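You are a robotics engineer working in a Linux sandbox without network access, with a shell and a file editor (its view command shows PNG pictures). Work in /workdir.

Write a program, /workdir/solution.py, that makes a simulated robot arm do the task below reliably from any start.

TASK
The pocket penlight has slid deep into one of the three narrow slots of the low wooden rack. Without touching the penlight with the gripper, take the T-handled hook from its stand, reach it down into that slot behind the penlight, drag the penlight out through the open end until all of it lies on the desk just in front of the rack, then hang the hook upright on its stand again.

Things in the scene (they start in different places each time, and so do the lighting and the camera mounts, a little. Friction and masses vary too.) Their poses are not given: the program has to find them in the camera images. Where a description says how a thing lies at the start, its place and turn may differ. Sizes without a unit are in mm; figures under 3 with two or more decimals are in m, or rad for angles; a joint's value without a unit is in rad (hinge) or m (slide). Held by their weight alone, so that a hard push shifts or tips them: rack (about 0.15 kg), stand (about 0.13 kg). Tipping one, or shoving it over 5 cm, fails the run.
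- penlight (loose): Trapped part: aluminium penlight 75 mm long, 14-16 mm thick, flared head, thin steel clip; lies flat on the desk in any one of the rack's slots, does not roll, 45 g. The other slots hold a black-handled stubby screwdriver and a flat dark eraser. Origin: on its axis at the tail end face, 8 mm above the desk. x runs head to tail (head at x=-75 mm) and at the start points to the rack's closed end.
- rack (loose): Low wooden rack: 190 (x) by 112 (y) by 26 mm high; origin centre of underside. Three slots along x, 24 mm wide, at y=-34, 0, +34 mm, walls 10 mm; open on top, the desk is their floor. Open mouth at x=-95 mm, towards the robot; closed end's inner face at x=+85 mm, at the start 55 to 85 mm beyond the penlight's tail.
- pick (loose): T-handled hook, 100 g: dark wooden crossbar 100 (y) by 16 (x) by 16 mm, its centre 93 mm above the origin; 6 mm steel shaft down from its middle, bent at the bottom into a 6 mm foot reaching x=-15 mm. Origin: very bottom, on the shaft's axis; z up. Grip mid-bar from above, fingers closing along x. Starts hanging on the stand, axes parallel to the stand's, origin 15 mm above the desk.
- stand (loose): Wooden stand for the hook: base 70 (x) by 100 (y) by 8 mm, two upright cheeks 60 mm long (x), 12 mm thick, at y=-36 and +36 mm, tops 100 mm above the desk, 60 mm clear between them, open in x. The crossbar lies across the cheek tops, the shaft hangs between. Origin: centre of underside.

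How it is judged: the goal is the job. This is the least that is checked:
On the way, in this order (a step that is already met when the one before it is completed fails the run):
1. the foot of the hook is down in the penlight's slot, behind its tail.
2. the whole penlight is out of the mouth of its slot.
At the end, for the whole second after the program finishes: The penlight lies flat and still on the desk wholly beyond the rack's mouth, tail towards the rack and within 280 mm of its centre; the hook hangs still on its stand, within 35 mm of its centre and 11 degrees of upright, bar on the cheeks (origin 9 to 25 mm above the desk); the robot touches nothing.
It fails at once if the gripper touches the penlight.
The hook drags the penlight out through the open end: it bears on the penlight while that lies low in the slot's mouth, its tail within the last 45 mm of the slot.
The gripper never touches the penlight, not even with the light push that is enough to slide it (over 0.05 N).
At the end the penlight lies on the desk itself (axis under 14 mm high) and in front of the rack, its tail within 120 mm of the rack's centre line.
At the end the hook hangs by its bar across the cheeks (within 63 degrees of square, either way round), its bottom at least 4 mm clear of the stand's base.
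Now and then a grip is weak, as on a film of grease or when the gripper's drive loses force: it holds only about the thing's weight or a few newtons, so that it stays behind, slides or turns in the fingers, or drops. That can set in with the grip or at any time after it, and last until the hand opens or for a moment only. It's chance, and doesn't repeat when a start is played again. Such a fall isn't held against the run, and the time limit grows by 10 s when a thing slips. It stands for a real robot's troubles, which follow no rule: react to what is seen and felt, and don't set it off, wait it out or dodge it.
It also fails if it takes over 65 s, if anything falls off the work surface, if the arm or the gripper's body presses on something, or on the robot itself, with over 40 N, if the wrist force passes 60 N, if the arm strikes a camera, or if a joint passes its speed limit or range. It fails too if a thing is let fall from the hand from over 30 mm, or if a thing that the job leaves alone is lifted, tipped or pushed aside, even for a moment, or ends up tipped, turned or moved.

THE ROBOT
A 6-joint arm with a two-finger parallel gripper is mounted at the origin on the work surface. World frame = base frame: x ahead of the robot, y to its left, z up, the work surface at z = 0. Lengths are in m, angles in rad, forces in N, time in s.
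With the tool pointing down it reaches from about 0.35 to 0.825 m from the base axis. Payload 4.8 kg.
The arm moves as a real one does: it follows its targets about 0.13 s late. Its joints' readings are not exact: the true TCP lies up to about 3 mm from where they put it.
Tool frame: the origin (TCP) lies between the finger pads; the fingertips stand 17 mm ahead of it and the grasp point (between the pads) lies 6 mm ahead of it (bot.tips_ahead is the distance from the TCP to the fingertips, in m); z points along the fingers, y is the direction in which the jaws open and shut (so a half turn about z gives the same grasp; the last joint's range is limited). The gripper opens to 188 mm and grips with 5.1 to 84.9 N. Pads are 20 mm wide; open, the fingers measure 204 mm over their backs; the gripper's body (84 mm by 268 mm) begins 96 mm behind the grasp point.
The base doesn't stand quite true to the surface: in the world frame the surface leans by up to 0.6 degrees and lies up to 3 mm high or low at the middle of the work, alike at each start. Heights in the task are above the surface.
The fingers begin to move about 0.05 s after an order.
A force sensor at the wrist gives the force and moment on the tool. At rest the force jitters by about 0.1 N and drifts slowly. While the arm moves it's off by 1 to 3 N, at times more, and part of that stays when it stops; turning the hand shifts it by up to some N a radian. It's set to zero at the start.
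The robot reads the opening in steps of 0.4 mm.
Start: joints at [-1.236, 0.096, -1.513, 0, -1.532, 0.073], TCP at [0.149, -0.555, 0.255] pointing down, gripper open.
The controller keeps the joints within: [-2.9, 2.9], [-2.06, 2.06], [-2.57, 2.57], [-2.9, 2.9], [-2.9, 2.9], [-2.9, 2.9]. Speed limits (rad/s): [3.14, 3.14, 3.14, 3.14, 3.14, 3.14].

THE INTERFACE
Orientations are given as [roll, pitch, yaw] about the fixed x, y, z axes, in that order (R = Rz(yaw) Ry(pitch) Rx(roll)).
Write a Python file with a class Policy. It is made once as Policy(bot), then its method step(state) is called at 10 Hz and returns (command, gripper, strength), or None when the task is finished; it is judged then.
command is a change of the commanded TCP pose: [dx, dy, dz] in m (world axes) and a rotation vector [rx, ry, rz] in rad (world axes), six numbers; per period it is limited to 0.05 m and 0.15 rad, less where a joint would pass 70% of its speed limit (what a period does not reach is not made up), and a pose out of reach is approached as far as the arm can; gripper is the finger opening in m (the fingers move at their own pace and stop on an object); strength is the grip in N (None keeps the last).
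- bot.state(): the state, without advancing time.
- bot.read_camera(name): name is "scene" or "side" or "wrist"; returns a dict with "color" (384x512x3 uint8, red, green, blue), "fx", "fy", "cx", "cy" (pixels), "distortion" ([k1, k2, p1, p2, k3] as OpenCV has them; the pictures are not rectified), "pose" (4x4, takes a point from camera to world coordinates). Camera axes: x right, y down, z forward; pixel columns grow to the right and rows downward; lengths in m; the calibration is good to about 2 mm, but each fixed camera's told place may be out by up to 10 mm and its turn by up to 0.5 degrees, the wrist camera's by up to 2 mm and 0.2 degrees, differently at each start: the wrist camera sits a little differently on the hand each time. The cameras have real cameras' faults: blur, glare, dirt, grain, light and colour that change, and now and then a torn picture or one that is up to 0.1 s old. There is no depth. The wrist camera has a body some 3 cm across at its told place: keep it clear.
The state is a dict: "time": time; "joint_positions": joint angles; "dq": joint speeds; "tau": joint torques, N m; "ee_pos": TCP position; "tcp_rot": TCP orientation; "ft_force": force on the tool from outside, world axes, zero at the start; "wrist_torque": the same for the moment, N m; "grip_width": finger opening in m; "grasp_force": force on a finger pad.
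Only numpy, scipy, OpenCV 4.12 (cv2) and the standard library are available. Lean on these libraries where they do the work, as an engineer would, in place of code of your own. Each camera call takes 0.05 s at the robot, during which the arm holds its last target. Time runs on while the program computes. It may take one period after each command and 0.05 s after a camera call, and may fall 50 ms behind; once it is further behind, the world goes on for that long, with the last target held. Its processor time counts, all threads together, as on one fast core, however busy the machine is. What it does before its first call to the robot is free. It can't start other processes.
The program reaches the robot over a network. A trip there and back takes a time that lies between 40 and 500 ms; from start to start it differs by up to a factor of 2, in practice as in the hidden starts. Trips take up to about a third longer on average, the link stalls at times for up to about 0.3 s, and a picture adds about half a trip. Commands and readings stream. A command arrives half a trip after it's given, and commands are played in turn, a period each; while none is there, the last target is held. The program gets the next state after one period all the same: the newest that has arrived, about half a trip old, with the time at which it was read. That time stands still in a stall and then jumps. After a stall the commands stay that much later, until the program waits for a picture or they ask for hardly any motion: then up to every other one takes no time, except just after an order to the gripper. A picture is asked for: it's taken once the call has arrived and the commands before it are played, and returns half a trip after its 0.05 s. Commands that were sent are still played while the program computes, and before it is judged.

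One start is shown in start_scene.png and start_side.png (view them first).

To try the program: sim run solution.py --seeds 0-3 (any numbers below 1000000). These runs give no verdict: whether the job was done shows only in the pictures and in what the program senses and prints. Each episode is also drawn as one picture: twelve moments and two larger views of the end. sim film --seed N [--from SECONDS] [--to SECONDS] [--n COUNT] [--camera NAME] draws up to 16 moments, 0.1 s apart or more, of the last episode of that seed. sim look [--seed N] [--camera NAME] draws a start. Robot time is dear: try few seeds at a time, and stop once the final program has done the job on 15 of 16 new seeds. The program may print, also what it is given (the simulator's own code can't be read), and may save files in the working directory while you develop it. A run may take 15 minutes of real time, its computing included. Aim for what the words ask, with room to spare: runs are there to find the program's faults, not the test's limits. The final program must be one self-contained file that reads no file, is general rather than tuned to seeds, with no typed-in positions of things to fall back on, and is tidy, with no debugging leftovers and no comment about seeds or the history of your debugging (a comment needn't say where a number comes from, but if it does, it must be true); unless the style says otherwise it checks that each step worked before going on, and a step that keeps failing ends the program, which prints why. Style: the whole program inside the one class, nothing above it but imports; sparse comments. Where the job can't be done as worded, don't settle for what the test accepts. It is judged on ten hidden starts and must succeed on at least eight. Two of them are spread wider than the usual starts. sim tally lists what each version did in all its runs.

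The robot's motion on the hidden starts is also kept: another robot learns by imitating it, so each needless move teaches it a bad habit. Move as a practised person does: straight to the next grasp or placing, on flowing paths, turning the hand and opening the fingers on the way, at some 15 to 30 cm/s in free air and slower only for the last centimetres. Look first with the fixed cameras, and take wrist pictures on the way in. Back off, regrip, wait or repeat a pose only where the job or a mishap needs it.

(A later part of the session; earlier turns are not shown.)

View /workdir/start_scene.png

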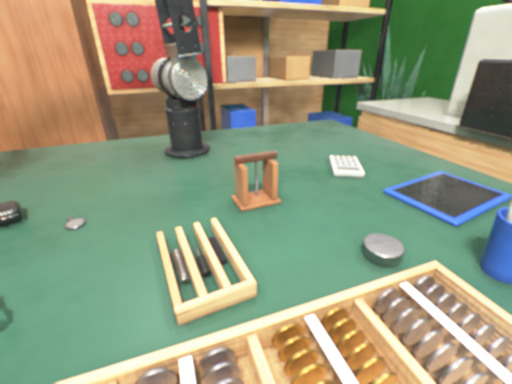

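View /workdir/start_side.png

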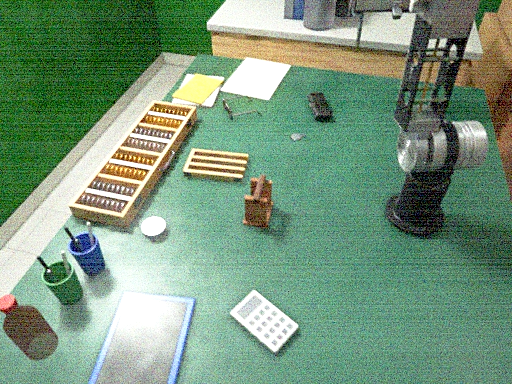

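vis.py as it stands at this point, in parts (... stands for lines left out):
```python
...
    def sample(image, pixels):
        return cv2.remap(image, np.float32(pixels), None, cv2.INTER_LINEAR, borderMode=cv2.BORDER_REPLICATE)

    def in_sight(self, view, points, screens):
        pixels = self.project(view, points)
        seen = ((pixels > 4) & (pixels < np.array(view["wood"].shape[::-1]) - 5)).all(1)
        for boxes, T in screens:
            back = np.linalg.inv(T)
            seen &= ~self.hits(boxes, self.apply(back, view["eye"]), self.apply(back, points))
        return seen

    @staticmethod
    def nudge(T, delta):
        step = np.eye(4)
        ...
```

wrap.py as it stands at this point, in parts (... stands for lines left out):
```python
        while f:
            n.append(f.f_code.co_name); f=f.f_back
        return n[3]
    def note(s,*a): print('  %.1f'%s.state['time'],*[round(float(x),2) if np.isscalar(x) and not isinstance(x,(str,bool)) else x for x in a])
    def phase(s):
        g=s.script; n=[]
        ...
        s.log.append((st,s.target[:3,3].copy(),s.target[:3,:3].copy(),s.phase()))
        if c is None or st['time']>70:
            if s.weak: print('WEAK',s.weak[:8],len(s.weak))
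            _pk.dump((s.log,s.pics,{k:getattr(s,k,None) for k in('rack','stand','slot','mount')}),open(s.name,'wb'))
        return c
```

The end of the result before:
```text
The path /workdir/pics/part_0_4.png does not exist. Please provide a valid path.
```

View /workdir/pics/part_1_4.png

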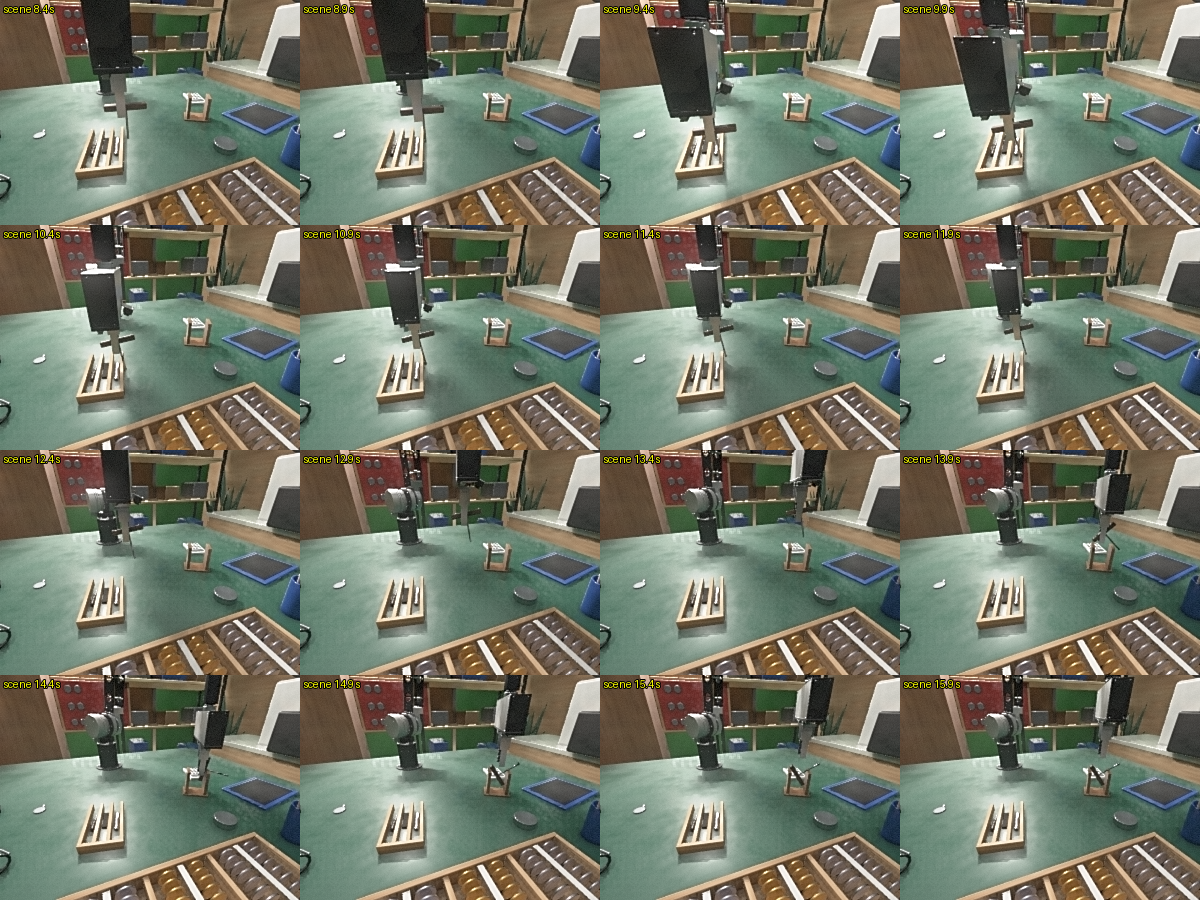

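```bash
cd /workdir; python3 - <<'E'
s=open('solution.py').read()
s=s.replace("PALM = 1e-3 * np.array([[[-44, -136, -170], [44, 136, -88]]])","BAR_TOP = 1e-3 * np.array([[[-7.9, -49.5, 3.5], [7.9, 49.5, 4.5]]])\n    PALM = 1e-3 * np.array([[[-44, -136, -170], [44, 136, -137]]])")
s=s.replace("(self.BAR, 0.002))","(self.BAR, 0.002), (self.BAR_TOP, 0.002))")
open('solution.py','w').write(s)
E
cat > t6.py <<'E'
from off import *
ims=[]
for f,log,pics,meta in runs(sys.argv[1:] or None):
    print(f)
    for p in pics:
        if p[4] is None or p[0]!='wrist': continue
        v=view(p,meta); v['screens']=[(P.PALM,v['hand'])]; G=v['hand']@p[4]; t=time.process_time()
        q,B=P.fit([v],P.BAR_TOP,G,[.002,.01,.02,.3,0,.01],[.002,.015,.02,.45,0,0],on_green=False); D=np.linalg.inv(G)@B
        q0,B0=P.fit([v],P.BAR_TOP,G,[.002,.002,0,0,0,.01],on_green=False)
        print('  ',p[3],round(time.process_time()-t,2),round(q0,2),round(q,2),D[:3,3]*1e3,np.degrees(Rotation.from_matrix(D[:3,:3]).as_rotvec()))
        im=cv2.resize(show(v),None,fx=2,fy=2,interpolation=cv2.INTER_CUBIC)
        for u in P.visible_edges(v,P.BAR_TOP,B)[0][::2]: cv2.circle(im,tuple(np.int32((u+.5)*2)),0,(255,255,0),-1)
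        ims.append(im[240:640,470:640])
sheet(ims[-36:],12)
E
python3 t6.py
```

View /workdir/v.png

```text
data/r_812263210.pkl
   reach_into_slot 0.28 0.64 0.94 [ -1.35   6.81 -10.76] [-7.49 -0.02  1.22]
   drag_penlight 0.15 0.66 0.83 [ -1.4    4.9  -11.43] [-5.83 -0.01  1.02]
   drag_penlight 0.16 0.61 0.75 [ -1.48   4.76 -12.64] [-6.78  0.    1.01]
data/r_812261079.pkl
   reach_into_slot 0.17 0.71 0.72 [  0.45 -10.68  -3.14] [ 0.99 -0.01  0.14]
   drag_penlight 0.17 0.67 0.67 [  0.52 -11.4   -2.56] [ 1.67 -0.01  0.18]
   drag_penlight 0.17 0.67 0.79 [  0.29 -11.38  -6.29] [-0.54 -0.01  0.25]
data/r_812260442.pkl
   reach_into_slot 0.16 0.52 0.67 [ -3.14  17.61 -21.92] [ 6.17 -0.02  0.13]
   drag_penlight 0.17 0.46 0.81 [-0.19 10.53 27.71] [10.02  0.15  0.55]
   drag_penlight 0.17 0.4 0.83 [-0.09  8.17 24.33] [0.68 0.02 0.72]
data/r_812261593.pkl
   reach_into_slot 0.16 0.58 0.61 [ -2.42  18.69 -17.29] [-5.1   0.01  0.62]
   drag_penlight 0.16 0.38 0.66 [ -2.76  18.89 -20.64] [ 1.04 -0.    0.11]
   drag_penlight 0.22 0.51 0.83 [ 1.94 -5.81 20.01] [-0.89 -0.01  0.25]
data/r_834682655.pkl
   reach_into_slot 0.16 0.52 0.8 [ -1.8   13.9  -16.66] [-5.62 -0.    0.76]
   drag_penlight 0.18 0.52 0.68 [ 0.35 -6.12 14.33] [11.9  -0.05  0.56]
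   drag_penlight 0.16 0.39 0.71 [ 0.28 10.76 19.87] [10.73  0.02  0.59]
data/r_838046055.pkl
   reach_into_slot 0.16 0.73 0.76 [-0.03 -3.97  7.73] [ 5.5  -0.02 -0.58]
   drag_penlight 0.17 0.6 0.67 [ 0.04 -4.41  8.94] [ 6.37 -0.01 -0.71]
   drag_penlight 0.16 0.62 0.73 [ 1.18 -3.93 18.26] [-2.96  0.01  0.59]
data/r_839858954.pkl
   reach_into_slot 0.18 0.81 0.85 [-0.5  -2.49 -7.37] [-7.7   0.01  0.6 ]
   drag_penlight 0.17 0.81 0.84 [-0.56 -0.34 -8.25] [-7.01  0.01  0.5 ]
   drag_penlight 0.18 0.74 0.81 [-0.41 -1.72 -6.73] [-7.68  0.01  0.62]
data/r_837540789.pkl
   reach_into_slot 0.16 0.73 0.64 [ -0.89  -8.03 -10.38] [-15.63  -0.02  -0.15]
   drag_penlight 0.17 0.67 0.67 [-0.75  0.28 -0.38] [ 2.76 -0.01 -0.28]
   drag_penlight 0.17 0.71 0.7 [-0.93 -0.42 -3.45] [-1.03 -0.01 -0.07]
```

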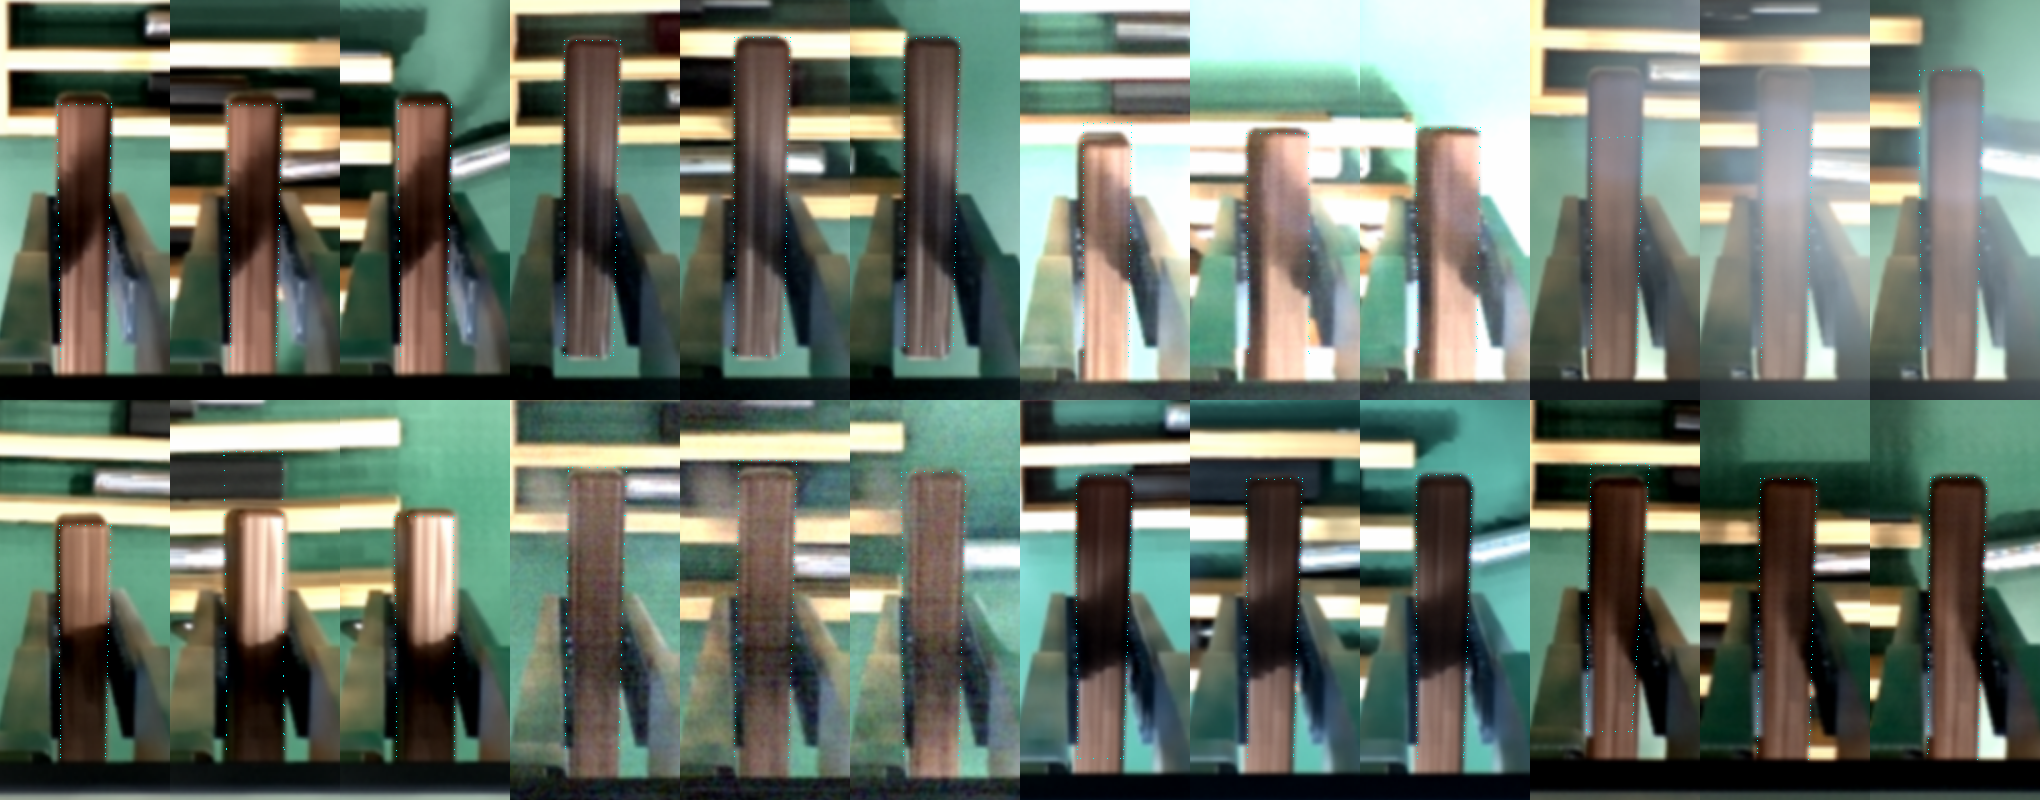

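```bash
cd /workdir; cat > kin.py <<'E'
from off import *
from scipy.optimize import least_squares
S=[l[0] for f,log,p,m in runs() for l in log[::5]]
Q=np.array([s['joint_positions'] for s in S]); X=np.array([s['ee_pos'] for s in S]); R=Rotation.from_euler('xyz',[s['tcp_rot'] for s in S]).as_matrix()
print(Q.min(0),Q.max(0))
def fk(p,Q):
    h,a,b,c,L,d,e=p; q1,q2,q3=Q.T[:3]; f=q2-q3
    r=e+a*np.sin(q2)+b*np.sin(f)+c*np.cos(f); z=h+a*np.cos(q2)+b*np.cos(f)-c*np.sin(f)
    return np.c_[r*np.cos(q1)-d*np.sin(q1),r*np.sin(q1)+d*np.cos(q1),z]
r=least_squares(lambda p:(fk(p,Q)+p[4]*R[:,:,2]-X).ravel(),[.3,.4,.4,0,.3,0,0]); print(r.x*1e3,abs(r.fun).max()*1e3)
E
python3 kin.py
```

```text
[-1.24 -0.73 -2.24 -0.02 -1.63  0.07] [ 0.81  0.43 -1.35  0.   -1.21  2.71]
[246.06 386.26 536.11  -0.09 354.48 -41.89   0.59] 0.8844620962534105
```

```bash
cd /workdir; python3 - <<'E'
s=open('solution.py').read()
head=s[:s.index('class Policy')]
geo=s[s.index('    # Geometry'):]
top='''class Policy:
    # Shapes are lists of boxes (low corner, high corner). The hook's frame is at the centre of its bar.
    RACK = 1e-3 * np.array([[[-95, y - 5, 0], [95, y + 5, 26]] for y in (-51, -17, 17, 51)]
                           + [[[85, -56, 0], [95, 56, 26]]])
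    STAND = 1e-3 * np.array([[[-35, -50, 0], [35, 50, 8]]]
                            + [[[-30, y - 6, 0], [30, y + 6, 100]] for y in (-36, 36)])
    BAR = 1e-3 * np.array([[[-7.3, -49.5, -7.3], [7.3, 49.5, 7.3]]])  # undersize, for its rounded edges
    PEN = 1e-3 * np.array([[[-75, -8, 0], [0, 8, 17]]])
    BAR_HEIGHT, SHAFT, FOOT = 0.108, 0.093, 0.015
    STAND_AND_BAR = np.concatenate([STAND, BAR + [0, 0, BAR_HEIGHT]])
    MOUTH, CLOSED_END, SLOTS, PEN_LENGTH = -0.095, 0.085, (-0.034, 0.0, 0.034), 0.075

    MID_GRIP = np.array([[0, -1, 0, 0], [-1, 0, 0, 0], [0, 0, -1, -0.010], [0, 0, 0, 1]])  # the hook in the tool frame
    SHOULDER_HEIGHT, WRIST_TO_TCP, WRIST_REACH = 0.246, 0.354, (0.33, 0.89)

    UP = np.array([0.0, 0.0, 1.0])
    PERIOD, SPEED, ACCEL, TURN_RATE, STRENGTH = 0.1, 0.28, 0.8, 1.2, 20.0
    FOOT_CLEARANCE, OPEN, OPEN_WIDE = 0.004, 0.05, 0.114

    class Setback(Exception):
        """A step did not work and has to be tried again."""

    def __init__(self, bot):
        cv2.setNumThreads(1)
        self.bot = bot
        self.wireframes = {id(boxes): self.wireframe(boxes, spacing) for boxes, spacing in
                           ((self.RACK, 0.006), (self.STAND, 0.004), (self.BAR, 0.002))}
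        self.rack = self.stand = self.slot = self.pen = self.held = self.lost_at = self.bar_colour = None
        self.pen_out, self.foot_reach = False, self.FOOT
        self.script = self.job()

    def step(self, state):
        self.state = state
        return next(self.script, None)

    # The job

    def job(self):
        self.target, self.opening = self.hand(), self.state["grip_width"]
        self.mount = np.linalg.inv(self.target) @ self.bot.read_camera("wrist")["pose"]
        for _ in range(6):
            try:
                yield from self.remaining_steps()
                return
            except self.Setback as setback:
                reason = setback
                print(f"{self.state['time']:.1f} s: {reason}")
        print(f"Giving up after repeated failures, last of all: {reason}")

    def remaining_steps(self):
        if self.stand is None:
            self.survey()
        if self.held is not None:
            yield from self.hang_hook()
        if self.lost_at is not None:
            yield from self.retrieve_hook()
        if not self.pen_out:
            yield from self.take_hook()
            yield from self.reach_into_slot()
            yield from self.drag_penlight()
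            yield from self.hang_hook()
        yield from self.find_hung_hook()

    def survey(self):
        views = [self.look("scene"), self.look("side")]
        rack_score, rack = self.locate(views, self.RACK, 0.018, 0.9)
        stand_score, stand = self.locate(views, self.STAND_AND_BAR, 0.05, 1.5)
        if min(rack_score, stand_score) < 0.5:
            raise self.Setback("the fixed cameras do not show the rack and the stand")
        turned = np.cos(self.yaw(stand) - np.arctan2(stand[1, 3], stand[0, 3])) < 0
        self.rack, self.stand = rack, stand @ self.frame(yaw=np.pi * turned)
        self.scene_eye = views[0]["eye"]

    def find_hung_hook(self):
        self.opening = self.OPEN
        yield from self.move(self.stand @ self.frame(z=self.BAR_HEIGHT + 0.075) @ np.linalg.inv(self.MID_GRIP))
        yield from self.wait(2)
        for _ in range(3):
            view = self.look("wrist")
            seen, stand = self.fit([view], self.STAND, self.stand, [0.01, 0.01, 0.0005, 0, 0, 0.1], [0.018, 0.018, 0, 0, 0, 0.2])
            if seen < 0.4:
                continue
            self.stand = stand
            seen, bar = self.bar_on_stand(view)
            if seen:
                top = self.patch(view, bar, np.linspace(-0.004, 0.004, 5), np.linspace(-0.04, 0.04, 41), 0.008)
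                self.bar_colour = np.median(top, axis=(0, 1))
                return bar
        if self.bar_colour is not None:
            self.lost_at = self.stand[:3, 3]
        raise self.Setback("the hook is not seen on its stand")

    def take_hook(self):
        bar = yield from self.find_hung_hook()
        yield from self.move(bar @ np.linalg.inv(self.MID_GRIP), speed=0.18)
        yield from self.wait(1)
        yield from self.grip(0.016)
        self.target[2, 3] = self.hand()[2, 3]  # the commanded and the measured height differ a little
        self.held = self.MID_GRIP.copy()
        self.held[[0, 2], 3] = (np.linalg.inv(self.hand()) @ bar)[[0, 2], 3]

    def reach_into_slot(self):
        lookout = self.hook_at(self.rack, 0.05, 0.06, 0.07)
        yield from self.move(lookout, self.over_stand(self.target, lookout))
        yield from self.wait(1)
        scene = self.look("scene")
        for _ in range(3):
            view = self.look("wrist")
            seen, rack = self.fit([view], self.RACK, self.rack, [0.01, 0.01, 0.0003, 0, 0, 0.1], [0.018, 0.018, 0, 0, 0, 0.09])
            best, second, _ = self.rank_slots(view, rack)
            self.note("rack", seen, rack[:3, 3] * 1e3, np.multiply(best, [1, 1e3, 1e3, 1e3]), second[0])
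            if seen > 0.35 and (self.slot is not None or best[0] > max(1.25 * second[0], 1.5)):
                break
        else:
            raise self.Setback("the penlight is not seen in the rack")
        self.rack = rack
        if self.slot is None:
            self.shine, self.slot, self.tail, _ = best
            self.pen = rack @ self.frame(self.tail, self.slot)
        self.lane = np.clip(best[3], self.slot - 0.0025, self.slot + 0.0025) if best[1] == self.slot else self.slot
        self.check_grip(scene, view)

        bottom = self.hook_at(self.rack, (self.tail + self.CLOSED_END + self.FOOT) / 2, self.lane, self.FOOT_CLEARANCE)
        short = yield from self.lower(bottom, [bottom[:3, 3] + 0.062 * self.UP], speed=0.2, blend=0.035)
        self.note("insert", short)
        if short is not None:
            yield from self.move(self.frame(z=0.003) @ self.target)
            self.held = self.held @ self.frame(z=-short - 0.003)
            if short > 0.014:
                self.check_grip(self.look("scene"), self.look("wrist"))
                raise self.Setback("the hook's foot did not go down into the slot")
        yield from self.renew_weak_grip()

    def drag_penlight(self):
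        inside, beyond = self.MOUTH + 0.035, self.MOUTH - 0.022
        yield from self.move(self.hook_at(self.rack, inside + self.FOOT, self.lane, self.FOOT_CLEARANCE), speed=0.14)

        # Pushed from behind, the penlight swings aside unless the foot is steered after its head.
        view = self.look("wrist")
        foot = self.apply(np.linalg.inv(self.rack) @ view["hand"] @ self.held, [-self.FOOT, 0, -self.SHAFT])
        seen, head, slant = self.find_head(view, self.MOUTH - 0.004, 0.3)
        self.note("steer", seen, foot * 1e3, head * 1e3, np.degrees(slant))
        swing = 1.2 * (head[1] - foot[1]) / (foot[0] - head[0]) if seen else 0.0
        lane = np.clip(self.lane + swing * (inside - beyond), self.slot - 0.007, self.slot + 0.007)
        yield from self.move(self.hook_at(self.rack, beyond + self.foot_reach, lane, self.FOOT_CLEARANCE), speed=0.1)
        yield from self.renew_weak_grip()

        scene, view = self.look("scene"), self.look("wrist")
        self.check_grip(scene, view)
        seen, head, slant = self.find_head(view, beyond - 0.012, 0.8)
        self.pen = self.rack @ (self.frame(*head, slant) @ self.frame(self.PEN_LENGTH) if seen else self.frame(beyond, lane))
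        tail = (np.linalg.inv(self.rack) @ self.pen)[0, 3]
        left = self.slot_shine(view)
        self.note("out", seen, head * 1e3, np.degrees(slant), tail * 1e3, left, self.shine)
        if tail > self.MOUTH - 0.008 or (not seen and left > 0.5 * self.shine):
            raise self.Setback("the penlight did not come all the way out")
        self.pen_out = True

    def hang_hook(self, lean=np.eye(4)):
        seat = self.stand @ self.frame(z=self.BAR_HEIGHT + 0.0005) @ lean @ np.linalg.inv(self.held)
        rise = self.target[:3, 3] + 0.005 * self.rack[:3, 0]
        rise[2] = max(rise[2], seat[2, 3] + 0.065)
        short = yield from self.lower(seat, [rise, *self.over_stand(seat, self.target)[::-1]])
        self.note("hang", short)
        if short is not None and short > 0.03:
            yield from self.move(self.frame(z=0.03) @ self.target)
            raise self.Setback("the hook did not go down onto its stand")
        yield from self.release(self.OPEN if self.gripped < 0.05 else self.OPEN_WIDE)

    def over_stand(self, seat, other):
        """Via points from the hook's seat towards another pose that keep its foot clear of the cheeks."""
        clear, heading = seat[:3, 3] + 0.118 * self.UP, (other - seat)[:3, 3] * [1, 1, 0]
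        return [clear, clear + min(0.5, 0.11 / (np.linalg.norm(heading) + 1e-6)) * heading]

    # Slips

    def check_grip(self, scene, wrist):
        """Update the hook's place in the fingers: slide and tilt from the scene camera, the rest from the wrist's."""
        hand, slipped = wrist["hand"], False
        seen, rack = self.fit([scene], self.RACK, self.rack, [0.007, 0.007, 0.007, 0, 0, 0], [0.015, 0.015, 0.015, 0, 0, 0])
        if seen > 0.4:
            hand = self.frame(*(rack - self.rack)[:3, 3]) @ hand
            scene = {**scene, "screens": [(self.hand_shape(self.state["grip_width"]), hand)]}
            still, _ = self.fit([scene], self.BAR, hand @ self.held, [0, 0.005, 0.0005, 0.005, 0, 0], [0, 0.009, 0.003, 0.06, 0, 0])
            moved, bar = self.fit([scene], self.BAR, hand @ self.held, [0, 0.005, 0.01, 0.1, 0, 0], [0, 0.009, 0.03, 0.42, 0, 0])
            change = np.linalg.inv(hand @ self.held) @ bar
            tilt = np.arcsin(change[2, 1])
            self.note("grip", seen, still, moved, change[:3, 3] * 1e3, np.degrees(tilt))
            slipped = moved > max(0.5, still + 0.1) and (abs(change[2, 3]) > 0.006 or abs(tilt) > 0.08)
            if slipped:
                self.note("SLIPPED")
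                self.held = self.nudge(self.held, [0, 0, change[2, 3], tilt, 0, 0])
        shifts = np.linspace(-1, 1, 49) * (0.012 if slipped else 0.005)
        end = self.end_evidence(wrist, wrist["hand"] @ self.held, shifts - 0.0497)
        self.note("seat", self.held[:3, 3] * 1e3, shifts[end.argmax()] * 1e3, end.max())
        if end.max() > 0.4:
            self.held = self.held @ self.frame(y=shifts[end.argmax()] * (1.0 if slipped else 0.6))

    def renew_weak_grip(self):
        """With the hook's foot at the desk, a grip that has lost its force can be taken again on the spot."""
        if self.state["grasp_force"] < 0.3 * self.STRENGTH:
            print(f"{self.state['time']:.1f} s: the grip is weak, taking it again")
            yield from self.wait(2)
            self.opening = self.gripped + 0.006
            yield from self.wait(1)
            yield from self.grip(self.gripped)

    def retrieve_hook(self):
        """Find the hook where it fell, take it by the ends of its bar and hang it up."""
        spot, self.lost_at = self.lost_at, None
        if np.linalg.norm((spot - self.stand[:3, 3])[:2]) < 0.06 and not np.array_equal(spot, self.stand[:3, 3]):
            return
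        self.lost_at = spot
        self.opening = self.OPEN_WIDE
        lookout = self.frame(*spot[:2], 0.25, np.arctan2(spot[1], spot[0])) @ self.frame(y=0.02) @ np.linalg.inv(self.MID_GRIP)
        yield from self.move(lookout, [np.r_[self.target[:2, 3], 0.25]] if self.target[2, 3] < 0.16 else [])
        yield from self.wait(4)
        views = [self.look("wrist")]
        bar = self.fallen_bar(views[0], spot)
        if bar is None:
            self.lost_at = None
            return
        self.lost_at = bar[:3, 3]
        for _ in range(3):
            grasp, _ = self.plan_end_grip(bar)
            if len(views) > 1 and grasp[:3, 2] @ self.target[:3, 2] > 0.95 and grasp[:3, 0] @ self.target[:3, 0] > 0.9:
                break
            back = grasp @ self.frame(z=-0.085)
            yield from self.move(back, [np.r_[back[:2, 3], max(back[2, 3] + 0.04, 0.17)]])
            yield from self.wait(3)
            views.append(self.look("wrist"))
            seen, bar = self.fit(views, self.BAR, bar, [0.01, 0.01, 0.01, 0.1, 0, 0.1], [0.021, 0.006, 0.006, 0, 0, 0.36], on_green=False)
            bar = self.rest_shaft(bar)
            self.note("fallen", seen, bar[:3, 3] * 1e3, bar[:3, 1], bar[:3, 2])
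            if seen < 0.35:
                raise self.Setback("the fallen hook is not seen clearly")
        grasp, lean = self.plan_end_grip(bar)
        short = yield from self.lower(grasp, [self.apply(grasp, [0, 0, -0.05])], speed=0.15, creep=0.035)
        self.note("end grip", short)
        if short is not None:
            yield from self.move(self.frame(z=0.002) @ self.target)
        yield from self.grip(0.1)
        self.held, self.lost_at = np.linalg.inv(self.hand()) @ bar, None
        self.held[1, 3] = 0.0
        self.foot_reach = 0.003  # the foot may now point either way
        yield from self.hang_hook(lean)
        clear = self.frame(z=0.07) @ self.target
        yield from self.move(clear)

    def plan_end_grip(self, bar):
        """A tool pose across the bar's ends, and a pose on the stand from which the hook swings upright."""
        obstacles = [(self.RACK, self.rack, 0.001), (self.STAND, self.stand, 0.002),
                     (np.zeros((1, 2, 3)), self.frame(*self.scene_eye), 0.07)]
        obstacles += [] if self.pen is None else [(self.PEN, self.pen, 0.005)]
        shell, _ = self.wireframe(self.hand_shape(self.OPEN_WIDE), 0.006)
        plans = []
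        for angle, flip, facing in itertools.product(np.radians(np.arange(-120, 121, 10)), (1, -1), (1, -1)):
            held = np.linalg.inv(self.nudge(np.eye(4), [0, 0, 0, 0, angle, 0]) @ np.diag([-flip, flip, -1, 1]))
            grasp = bar @ np.linalg.inv(held) @ self.frame(z=-0.006)
            left = np.clip(angle, -0.35, 0.35)
            lean = self.nudge(np.diag([facing, facing, 1, 1.0]), [0, 0, 0, 0, -left, 0])
            seat = self.stand @ self.frame(z=self.BAR_HEIGHT) @ lean @ np.linalg.inv(held)
            if max(grasp[2, 2], seat[2, 2]) > -0.6 or not (self.in_reach(grasp) and self.in_reach(seat)):
                continue
            grasp[2, 3] += max(0.0015 - self.apply(grasp, shell)[:, 2].min(), 0)
            for back in (0.0, 0.003, 0.006):
                pose = grasp @ self.frame(z=-back)
                points = np.concatenate([self.apply(pose @ self.frame(z=-way), shell) for way in (0, 0.02, 0.05)])
                if not any(self.inside(boxes + [[-margin], [margin]], place, points).any() for boxes, place, margin in obstacles):
                    depth = self.bot.tips_ahead - (np.linalg.inv(pose) @ bar)[2, 3]
                    turn = Rotation.from_matrix(pose[:3, :3] @ self.target[:3, :3].T).magnitude()
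                    if depth > -0.003:
                        plans.append((grasp[2, 2] + seat[2, 2] - 20 * depth + 0.1 * turn, pose, self.frame(z=0.001) @ lean))
                    break
        if not plans:
            raise self.Setback("the fallen hook cannot be reached safely")
        return min(plans, key=lambda plan: plan[0])[1:]

    def in_reach(self, pose):
        """Whether the wrist can get there, with the last joint in the half turn that the job uses."""
        wrist = self.apply(pose, [0, 0, -self.WRIST_TO_TCP])
        distance = np.linalg.norm(wrist - self.SHOULDER_HEIGHT * self.UP)
        roll = np.arctan2(wrist[1], wrist[0]) - np.arctan2(pose[0, 1], -pose[1, 1])
        return self.WRIST_REACH[0] < distance < self.WRIST_REACH[1] and np.cos(roll - 1.0) > -0.05

    def rest_shaft(self, bar):
        """Turn the hook about its bar until the shaft rests on the desk, the rack or the stand."""
        y = bar[:3, 1]
        x = self.UP - y[2] * y
        x *= np.sign(np.cross(x, y) @ bar[:3, 2]) / np.linalg.norm(x)
        level = bar.copy()
        level[:3, :3] = np.transpose([x, y, np.cross(x, y)])
        shaft = np.outer(np.linspace(-0.025, -self.SHAFT, 15), self.UP)
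        for dip in np.arange(-0.5, 1.5, 0.03):
            pose = self.nudge(level, [0, 0, 0, 0, dip * np.sign(x[2]), 0])
            points = self.apply(pose, shaft) - 0.003 * self.UP
            if points[:, 2].min() < 0 or (self.inside(self.RACK, self.rack, points) | self.inside(self.STAND, self.stand, points)).any():
                break
        return pose

    # Motion

    def hand(self):
        pose = self.frame(*self.state["ee_pos"])
        pose[:3, :3] = Rotation.from_euler("xyz", self.state["tcp_rot"]).as_matrix()
        return pose

    @staticmethod
    def hand_shape(opening):
        gap = 500 * opening
        finger = np.array([[[-10, gap, -45], [10, gap + 9, 17]], [[-15, gap, -90], [15, gap + 24, -45]]])
        rest = [[[-10, -134, -137], [10, 134, -90]], [[-44, -134, -175], [44, 134, -137]]]
        return 1e-3 * np.concatenate([finger, np.sort(finger * [1, -1, 1], axis=1), rest])

    def hook_at(self, frame, x, y, z):
        """The tool pose that puts the bottom of the held hook's shaft at a point of a frame."""
        return frame @ self.frame(x, y, z + self.SHAFT) @ np.linalg.inv(self.held)

    def command(self, pose):
        if self.held is not None and self.state["grip_width"] < self.gripped - 0.005:
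            self.held, self.lost_at = None, self.state["ee_pos"]
            raise self.Setback("the hook slipped out of the fingers")
        turn = Rotation.from_matrix(pose[:3, :3] @ self.target[:3, :3].T).as_rotvec()
        change, self.target = np.r_[pose[:3, 3] - self.target[:3, 3], turn], pose.copy()
        return change, self.opening, self.STRENGTH

    def wait(self, periods):
        for _ in range(periods):
            yield self.command(self.target)

    def path(self, goal, via=(), speed=SPEED, creep=SPEED, blend=0.06):
        """One pose per period, flowing past the via points to the goal; creep is the speed of the last 25 mm."""
        start = self.target.copy()
        corners = np.array([start[:3, 3], *via, goal[:3, 3]])
        points, t = [corners[:1]], np.linspace(0, 1, 20)[:, None]
        for i in range(1, len(corners) - 1):
            a, b = (leg * min(0.9 if outer else 0.5, blend / (np.linalg.norm(leg) + 1e-9)) for leg, outer in
                    ((corners[i - 1] - corners[i], i == 1), (corners[i + 1] - corners[i], i == len(corners) - 2)))
            points.append(corners[i] + (1 - t) ** 2 * a + t ** 2 * b)
        points = np.concatenate(points + [corners[-1:]])
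        along = np.r_[0, np.cumsum(np.linalg.norm(np.diff(points, axis=0), axis=1) + 1e-7)]
        s, ds = np.linspace(0, along[-1], 200, retstep=True)
        points = np.transpose([np.interp(s, along, axis) for axis in points.T])
        bend = np.linalg.norm(gaussian_filter1d(np.diff(points, 2, axis=0), 2, axis=0), axis=1) / ds ** 2
        turn = Rotation.from_matrix(goal[:3, :3] @ start[:3, :3].T).as_rotvec()
        share = np.minimum(s / (0.9 * s[-1]), 1)
        share = share ** 2 * (3 - 2 * share)
        limit = np.minimum.reduce([np.r_[0, np.sqrt(1.5 * self.ACCEL / (bend + 1e-6)), 0],
                                   np.where(s[-1] - s < 0.025, min(creep, speed), speed),
                                   self.TURN_RATE / (np.gradient(share, ds) * np.linalg.norm(turn) + 1e-6)])
        pace = np.sqrt(np.min(limit ** 2 + 2 * self.ACCEL * abs(s[:, None] - s), axis=1))
        clock = np.r_[0, np.cumsum(2 * ds / (pace[1:] + pace[:-1]))]
        for now in np.linspace(0, clock[-1], int(np.ceil(clock[-1] / self.PERIOD)) + 1)[1:]:
            pose = self.frame(*[np.interp(now, clock, axis) for axis in points.T])
            pose[:3, :3] = Rotation.from_rotvec(turn * np.interp(now, clock, share)).as_matrix() @ start[:3, :3]
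            yield pose

    def move(self, goal, via=(), **pace):
        for pose in self.path(goal, via, **pace):
            yield self.command(pose)

    def lower(self, goal, via, creep=0.065, **pace):
        """Come down to the goal by feel. If something is met, rest on it and return how far short that is."""
        loads = []
        for pose in [*self.path(goal, via, creep=creep, **pace), goal, goal]:
            load, hand = self.state["ft_force"][2], self.hand()
            loads.append(load)
            if np.linalg.norm((hand - goal)[:3, 3]) < 0.06 and load > np.median(loads[-8:]) + 5:
                hand[2, 3] += 0.001
                hand[:3, :3] = self.target[:3, :3]
                yield self.command(hand)
                return hand[2, 3] - goal[2, 3]
            yield self.command(pose)
        return None

    def grip(self, width):
        for _ in range(2):
            self.opening = 0.0
            for waited in range(9):
                yield self.command(self.target)
                on_it = abs(self.state["grip_width"] - width) < 0.004
                if on_it and waited > 1 and self.state["grasp_force"] > 0.7 * self.STRENGTH:
                    self.gripped = self.state["grip_width"]
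                    return
            self.opening = width + 0.014
            yield from self.wait(3)
            if not on_it:
                break
        raise self.Setback("the fingers did not get a firm hold")

    def release(self, opening):
        self.held, self.opening = None, opening
        for _ in range(10):
            yield self.command(self.target)
            if self.state["grip_width"] > self.gripped + 0.003:
                return
        raise self.Setback("the fingers did not open")

'''
geo=geo.replace('''    @staticmethod
    def hits''','''    def inside(self, boxes, place, points):
        local = self.apply(np.linalg.inv(place), points)[:, None]
        return ((local > boxes[:, 0]) & (local < boxes[:, 1])).all(2).any(1)

    @staticmethod
    def hits''')
a=geo.index('        if camera == "wrist":'); b=geo.index('        return view\n')
geo=geo[:a]+'''        view["hand"] = hand = pose @ np.linalg.inv(self.mount) if camera == "wrist" else self.target
        view["screens"].append((self.hand_shape(self.state["grip_width"]) + [[-0.002], [0.002]], hand))
        if self.held is not None:
            view["screens"].append((self.BAR + [[-0.002], [0.002]], hand @ self.held))
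'''+geo[b:]
geo=geo.replace("def bar_on_stand(self, view, stand):","def bar_on_stand(self, view):").replace("hung = stand @","hung = self.stand @")
geo=geo.replace('''        return score, ends.max(), bar @ self.frame(y=shifts[ends.argmax()])
''','''        sides, bar = self.fit([view], self.BAR, bar @ self.frame(y=shifts[ends.argmax()]), [0.003, 0, 0, 0, 0, 0.05], on_green=False)
        self.note("stand", score, ends.max(), sides, self.stand[:3, 3] * 1e3, (np.linalg.inv(self.stand) @ bar)[:2, 3] * 1e3, np.degrees(self.yaw(bar) - self.yaw(self.stand)))
        return score > 0.15 and ends.max() > 0.6 and sides > 0.4, bar
''')
a=geo.index('    def find_head'); b=geo.index('    def note')
geo=geo[:a]+'''    def slot_shine(self, view):
        """How much brighter than its empty far end the penlight's slot is, at its brightest over 30 mm."""
        xs = np.arange(self.MOUTH + 0.015, self.CLOSED_END - 0.012, 0.001)
        line = self.patch(view, self.rack, xs, self.slot + np.arange(-4, 5) * 1e-3, 0.01)[..., 0].mean(1)
        return np.convolve(line, np.ones(30) / 30, "valid").max() - np.median(line[-35:])

    def find_head(self, view, start, widest):
        """Follow the penlight outwards from x = start in front of its slot: (whether seen, its head, its slant)."""
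        xs, ys, found = np.arange(0, 0.09, 0.001), np.arange(-0.03, 0.0301, 0.001), []
        for slant in np.arange(-widest, widest + 0.01, 0.05):
            ray = self.frame(start, self.slot, yaw=np.pi + slant)
            strip = self.patch(view, self.rack @ ray, xs, ys, 0.009)
            body, beside = cv2.blur(strip, (11, 1)), cv2.blur(strip, (3, 1))
            ridge = np.minimum(*[np.linalg.norm(body[:, 11:-11] - flank, axis=2) for flank in (beside[:, :-22], beside[:, 22:])])
            gain = np.cumsum(ridge - max(0.45 * ridge[6:24].mean(0).max(), 0.5), axis=0)
            end, side = np.unravel_index(gain.argmax(), gain.shape)
            seen = end > 15 and ridge[:end, side].mean() > 1.2
            found.append((gain.max(), seen, self.apply(ray, [xs[end], ys[side + 11], 0]), slant))
        return max(found, key=lambda match: match[0])[1:]

    def fallen_bar(self, view, spot):
        """The hook lying near a spot, found by the colour and outline of its bar; None if it is not there."""
        cell, level = 0.002, 0.02
        ticks = np.arange(-0.22, 0.22, cell)
        ground = np.stack(np.broadcast_arrays(spot[0] + ticks[:, None], spot[1] + ticks, level), -1)
        unlike = self.patch(view, np.eye(4), spot[0] + ticks, spot[1] + ticks, level) - self.bar_colour
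        tone = np.r_[self.bar_colour[:3], 0] / np.linalg.norm(self.bar_colour[:3])
        shade = np.einsum("ijk,k->ij", unlike, tone)
        like = np.exp(-(np.sum(unlike ** 2, axis=2) - 0.95 * shade ** 2) / 2.5)
        like[~self.in_sight(view, ground.reshape(-1, 3), [(self.STAND, self.stand)]).reshape(like.shape)] = 0
        u, v = np.mgrid[-34:35, -34:35] * cell
        found = []
        for yaw in np.arange(0, np.pi, 0.08):
            x, y = abs(u * np.cos(yaw) + v * np.sin(yaw)), abs(v * np.cos(yaw) - u * np.sin(yaw))
            core, ring = (x < 0.006) & (y < 0.048), (x < 0.018) & (y < 0.064) & ((x > 0.011) | (y > 0.054))
            _, score, _, (col, row) = cv2.minMaxLoc(cv2.filter2D(like, -1, core / core.sum() - ring / ring.sum()))
            found.append((score, ground[row, col], yaw))
        score, centre, yaw = max(found, key=lambda match: match[0])
        self.note("bar", score, centre * 1e3, np.degrees(yaw))
        if score < 0.25:
            return None

        sides = []
        for turn in (yaw, yaw + np.pi):
            strip = self.patch(view, self.frame(*centre, turn), np.arange(0.014, 0.08, 0.001), np.arange(-0.012, 0.0121, 0.001), -0.005)
            ridge = np.minimum(*[np.linalg.norm(strip[:, 5:-5] - flank, axis=2) for flank in (strip[:, :-10], strip[:, 10:])])
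            sides.append((np.mean(ridge / (ridge + 1), axis=0).max(), turn))
        self.note("shaft", sides[0][0], sides[1][0])
        footprint = np.array([[[-0.095, -0.056, 0], [0.095, 0.056, 1]]])
        on_rack = self.inside(footprint, self.rack, self.apply(self.frame(*centre, yaw), np.outer([-0.04, 0, 0.04], [0, 1, 0])))
        centre = view["eye"] + (centre - view["eye"]) * (view["eye"][2] - 0.008 - 0.026 * on_rack.mean()) / (view["eye"][2] - level)
        bar = self.nudge(self.frame(*centre, max(sides)[1]), [0, 0, 0, 0, -np.pi / 2, 0])
        _, bar = self.fit([view], self.BAR, bar, [0, 0.005, 0.005, 0.1, 0, 0], [0, 0.003, 0.003, 0.06, 0, 0], on_green=False)
        return self.rest_shaft(bar)

'''+geo[b:]
a=geo.index('        world = self.apply(pose, points)\n'); b=geo.index('        eye = self.apply(np.linalg.inv(pose)')
geo=geo[:a]+'''        seen = self.in_sight(view, self.apply(pose, points), [(boxes + [[2e-4], [-2e-4]], pose)])
        points, along = points[seen], along[seen]
        pixels = self.project(view, self.apply(pose, points))
'''+geo[b:]
geo=geo.replace('''    def visible_edges''','''    def in_sight(self, view, points, screens):
        pixels = self.project(view, points)
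        seen = ((pixels > 4) & (pixels < np.array(view["wood"].shape[::-1]) - 5)).all(1)
        for boxes, place in screens + view["screens"]:
            back = np.linalg.inv(place)
            seen &= ~self.hits(boxes, self.apply(back, view["eye"]), self.apply(back, points))
        return seen

    def visible_edges''',1)
open('solution.py','w').write(head+top+geo)
E
sed -i "s/def note(s,\*a): print('  %.1f'%s.state\['time'\],\*\[round(float(x),2) if np.isscalar(x) and not isinstance(x,(str,bool))/def note(s,*a): print('  %.1f'%s.state['time'],*[round(float(x),2) if np.isscalar(x) and not isinstance(x,(str,bool,np.bool_))/; s/'rack','stand','slot','mount'/'rack','stand','slot','mount','bar_colour','pen','scene_eye','shine'/" wrap.py
cat solution.py wrap.py > dev.py; sim run dev.py --seeds 0,2,4,8-12 | grep -v drawn
```

```text
seed 0: ran (17.34 s, 0.63 s of it while the program computed)
  peaks (forces smoothed over 0.04 s; joint_speed as a share of its limit): {'wrist_N': 3.87, 'joint_speed': 0.32}
  printed:
    data/r_321598572.pkl
      4.4 stand 0.44 1.12 0.73 [534.04 244.69  -0.17] [0.52 4.54] 0.72
      7.9 rack 0.66 [ 580.92 -152.84    0.09] [  7.7  -34.     1.   -34.91] 4.59
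      7.9 grip 0.76 0.81 0.78 [0.   0.37 0.62] -0.1
      7.9 seat [ 0.95  0.   -6.48] 2.5 0.79
      9.7 insert None
      10.6 steer True [-55.18 -34.74   2.42] [-122.56  -41.4     0.  ] -14.32
      11.5 grip 0.76 0.82 0.82 [ 0.   -2.3  -4.02] 0.05
      11.5 seat [-0.55  0.   -6.48] -2.08 0.84
      11.5 out True [-186.47  -35.62    0.  ] -11.46 -112.96 0.12 7.7
      14.8 hang None
      15.8 stand 0.43 1.08 0.63 [534.34 244.54  -0.31] [-2.75  3.56] -0.34
seed 2: ran (16.65 s, 0.66 s of it while the program computed)
  peaks (forces smoothed over 0.04 s; joint_speed as a share of its limit): {'wrist_N': 3.64, 'joint_speed': 0.27}
  printed:
    data/r_321598888.pkl
      4.6 stand 0.28 0.99 0.53 [565.2  274.55  -0.38] [-4.21  3.5 ] -0.0
      7.9 rack 0.82 [604.93 -18.84  -0.07] [ 5.38 34.   29.   32.9 ] 2.33
      7.9 grip 0.54 0.63 0.69 [ 0.   -2.23 -0.25] 1.04
      7.9 seat [ 0.23  0.   -6.46] 0.21 0.44
      9.5 insert None
      10.4 steer True [-54.46  32.64   3.41] [-131.44   41.27    0.  ] -5.73
      11.4 grip 0.52 0.7 0.67 [ 0.   -4.04 -4.97] 0.42
      11.4 seat [ 0.11  0.   -6.46] -2.92 0.51
      11.4 out True [-197.17   51.38    0.  ] -8.59 -123.01 1.9 5.38
      14.1 hang None
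      15.1 stand 0.38 0.91 0.63 [565.73 274.73  -0.64] [-1.47  2.  ] 0.08
seed 4: ran (17.52 s, 0.66 s of it while the program computed)
  peaks (forces smoothed over 0.04 s; joint_speed as a share of its limit): {'wrist_N': 5.05, 'joint_speed': 0.38}
  printed:
    data/r_321598575.pkl
      4.6 stand 0.36 1.36 0.66 [490.04 304.74  -0.27] [10.  1.] 0.0
      8.3 rack 0.75 [571.01 -75.95  -0.23] [ 6.43 34.   24.   34.  ] 2.63
      8.3 grip 0.82 0.65 0.61 [0.   2.33 4.21] -0.36
      8.3 seat [ 0.87  0.   -6.49] 1.88 0.79
      10.0 insert None
      11.0 steer True [-55.78  33.71   2.74] [-132.53   40.38    0.  ] -5.73
      11.9 grip 0.88 0.76 0.75 [ 0.   -3.12  0.18] -1.14
      11.9 seat [-0.25  0.   -6.49] 0.62 0.8
      11.9 out True [-196.16   45.76    0.  ] -5.73 -121.54 0.76 6.43
      14.9 hang None
      15.9 stand 0.44 1.29 0.65 [490.33 304.71  -0.54] [-1.12 -1.  ] -0.34
seed 8: ran (16.82 s, 0.71 s of it while the program computed)
  peaks (forces smoothed over 0.04 s; joint_speed as a share of its limit): {'wrist_N': 6.32, 'joint_speed': 0.28}
  printed:
    data/r_321598567.pkl
      4.5 stand 0.54 1.25 0.73 [532.83 252.39  -0.25] [-8.66 -0.33] -0.49
      7.8 rack 0.58 [636.3  -22.31   0.01] [11.44  0.    6.   -0.99] 1.85
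      7.8 grip 0.7 0.67 0.62 [ 0.   -1.9   0.49] -0.36
      7.8 seat [ 0.53  0.   -6.5 ] -0.42 0.76
      9.5 insert None
      10.4 steer True [-54.12   2.94   2.1 ] [-130.31   -5.44    0.  ] -2.86
      11.2 grip 0.7 0.54 0.62 [ 0.    3.85 -3.13] 2.3
      11.2 seat [ 0.78  0.   -6.5 ] -0.62 0.73
      11.2 out True [-195.17  -11.66    0.  ] 5.73 -120.54 0.04 11.44
      14.3 hang None
      15.3 stand 0.49 1.33 0.83 [532.8  252.37  -0.43] [-0.02  1.5 ] 0.11
seed 9: ran (18.92 s, 0.74 s of it while the program computed)
  peaks (forces smoothed over 0.04 s; joint_speed as a share of its limit): {'wrist_N': 3.83, 'joint_speed': 0.25}
  printed:
    data/r_344262993.pkl
      4.3 stand 0.37 0.97 0.63 [471.78 222.22  -0.37] [-10.85   0.22] 0.17
    6.4 s: the hook slipped out of the fingers
      7.1 stand 0.4 0.96 0.63 [471.48 221.97  -0.53] [-14.43  -1.63] -1.54
      10.1 rack 0.87 [541.07 -19.05   0.05] [ 6.02 34.    9.   33.7 ] 2.52
      10.1 grip 0.85 0.5 0.56 [0.   1.08 1.17] 0.75
      10.1 seat [  0.59   0.   -10.08] -1.46 0.34
      11.7 insert None
      12.6 steer True [-54.51  35.75   3.04] [-132.   33.    0.] -0.0
      13.5 grip 0.82 0.69 0.68 [ 0.    0.43 -2.48] 0.5
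      13.5 seat [  0.59   0.   -10.08] -1.04 0.81
      13.5 out True [-196.66   27.21    0.  ] 5.73 -122.03 -0.02 6.02
      16.2 hang None
      17.3 stand 0.41 0.89 0.56 [472.09 222.29  -0.71] [-1.66  3.94] 0.75
    WEAK [(5.9, 11.2), (6.0, 5.5), (6.1, 5.4), (6.2, 5.4), (6.3, 0.0), (6.4, 0.0)] 6
seed 10: ran (17.23 s, 0.6 s of it while the program computed)
  peaks (forces smoothed over 0.04 s; joint_speed as a share of its limit): {'wrist_N': 6.47, 'joint_speed': 0.26}
  printed:
    data/r_346044966.pkl
      4.0 stand 0.48 1.27 0.63 [417.04 162.32  -0.27] [-2.8   4.89] -0.44
      7.7 rack 0.59 [ 645.57 -111.97   -0.19] [  8.84 -34.     7.   -31.73] 2.83
      7.7 grip 0.77 0.87 0.86 [-0.   -1.09  3.47] 0.69
      7.7 seat [ 0.41  0.   -6.54] -0.21 0.77
      9.8 insert None
      10.7 steer True [-54.99 -31.57   1.83] [-121.17  -46.83    0.  ] -8.59
      11.6 grip 0.81 0.93 0.95 [ 0.   -0.93 -2.62] 0.78
      11.6 seat [ 0.53  0.   -6.54] -1.46 0.83
      11.6 out True [-187.8   -58.99    0.  ] 5.73 -113.17 0.21 8.84
      14.7 hang None
      15.7 stand 0.52 1.22 0.7 [417.19 162.43  -0.56] [0.19 2.5 ] 0.2
seed 11: ran (17.77 s, 0.53 s of it while the program computed)
  peaks (forces smoothed over 0.04 s; joint_speed as a share of its limit): {'wrist_N': 5.47, 'joint_speed': 0.4}
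  printed:
    data/r_346555774.pkl
      4.7 stand 0.44 1.15 0.62 [463.23 350.43  -0.01] [12.19  1.5 ] -0.57
      8.5 rack 0.59 [529.49 -90.45   0.07] [ 4.29 34.   18.   34.1 ] 3.27
      8.5 grip 0.82 0.71 0.71 [0.   2.49 2.03] -0.02
      8.5 seat [ 0.85  0.   -6.48] 0.21 0.74
      10.1 insert None
      11.1 steer True [-55.72  33.15   3.22] [-132.86   37.7     0.  ] -2.86
      11.9 grip 0.83 0.64 0.67 [ 0.   -1.39 -1.11] 0.53
      11.9 seat [ 0.72  0.   -6.48] 0.42 0.64
      11.9 out True [-198.   35.    0.] 0.0 -123.0 0.22 4.29
      15.1 hang None
      16.2 stand 0.42 1.29 0.6 [463.59 350.05  -0.1 ] [-2.26  0.41] 1.61
seed 12: ran (15.86 s, 0.6 s of it while the program computed)
  peaks (forces smoothed over 0.04 s; joint_speed as a share of its limit): {'wrist_N': 6.03, 'joint_speed': 0.35}
  printed:
    data/r_348047680.pkl
      4.1 stand 0.42 1.28 0.92 [550.91 131.49   0.04] [10.45  4.71] 0.29
      7.2 rack 0.6 [626.31 -70.77  -0.02] [13.74  0.    4.   -1.26] 6.99
      7.2 grip 0.69 0.76 0.75 [0.   2.88 1.57] 0.03
      7.2 seat [ 0.58  0.   -6.52] -1.67 0.9
      8.9 insert None
      9.8 steer True [-54.46  -1.32   2.12] [-131.   -6.    0.] -0.0
      10.6 grip 0.69 0.89 0.93 [-0.    2.22 -6.01] -0.72
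      10.6 seat [ 1.58  0.   -6.52] -0.42 0.74
      10.6 out True [-195.19  -17.08    0.  ] 8.59 -121.03 0.05 13.74
      13.2 hang None
      14.3 stand 0.44 1.25 0.88 [550.84 131.5   -0.01] [-0.09  2.  ] 0.26
8 run
```

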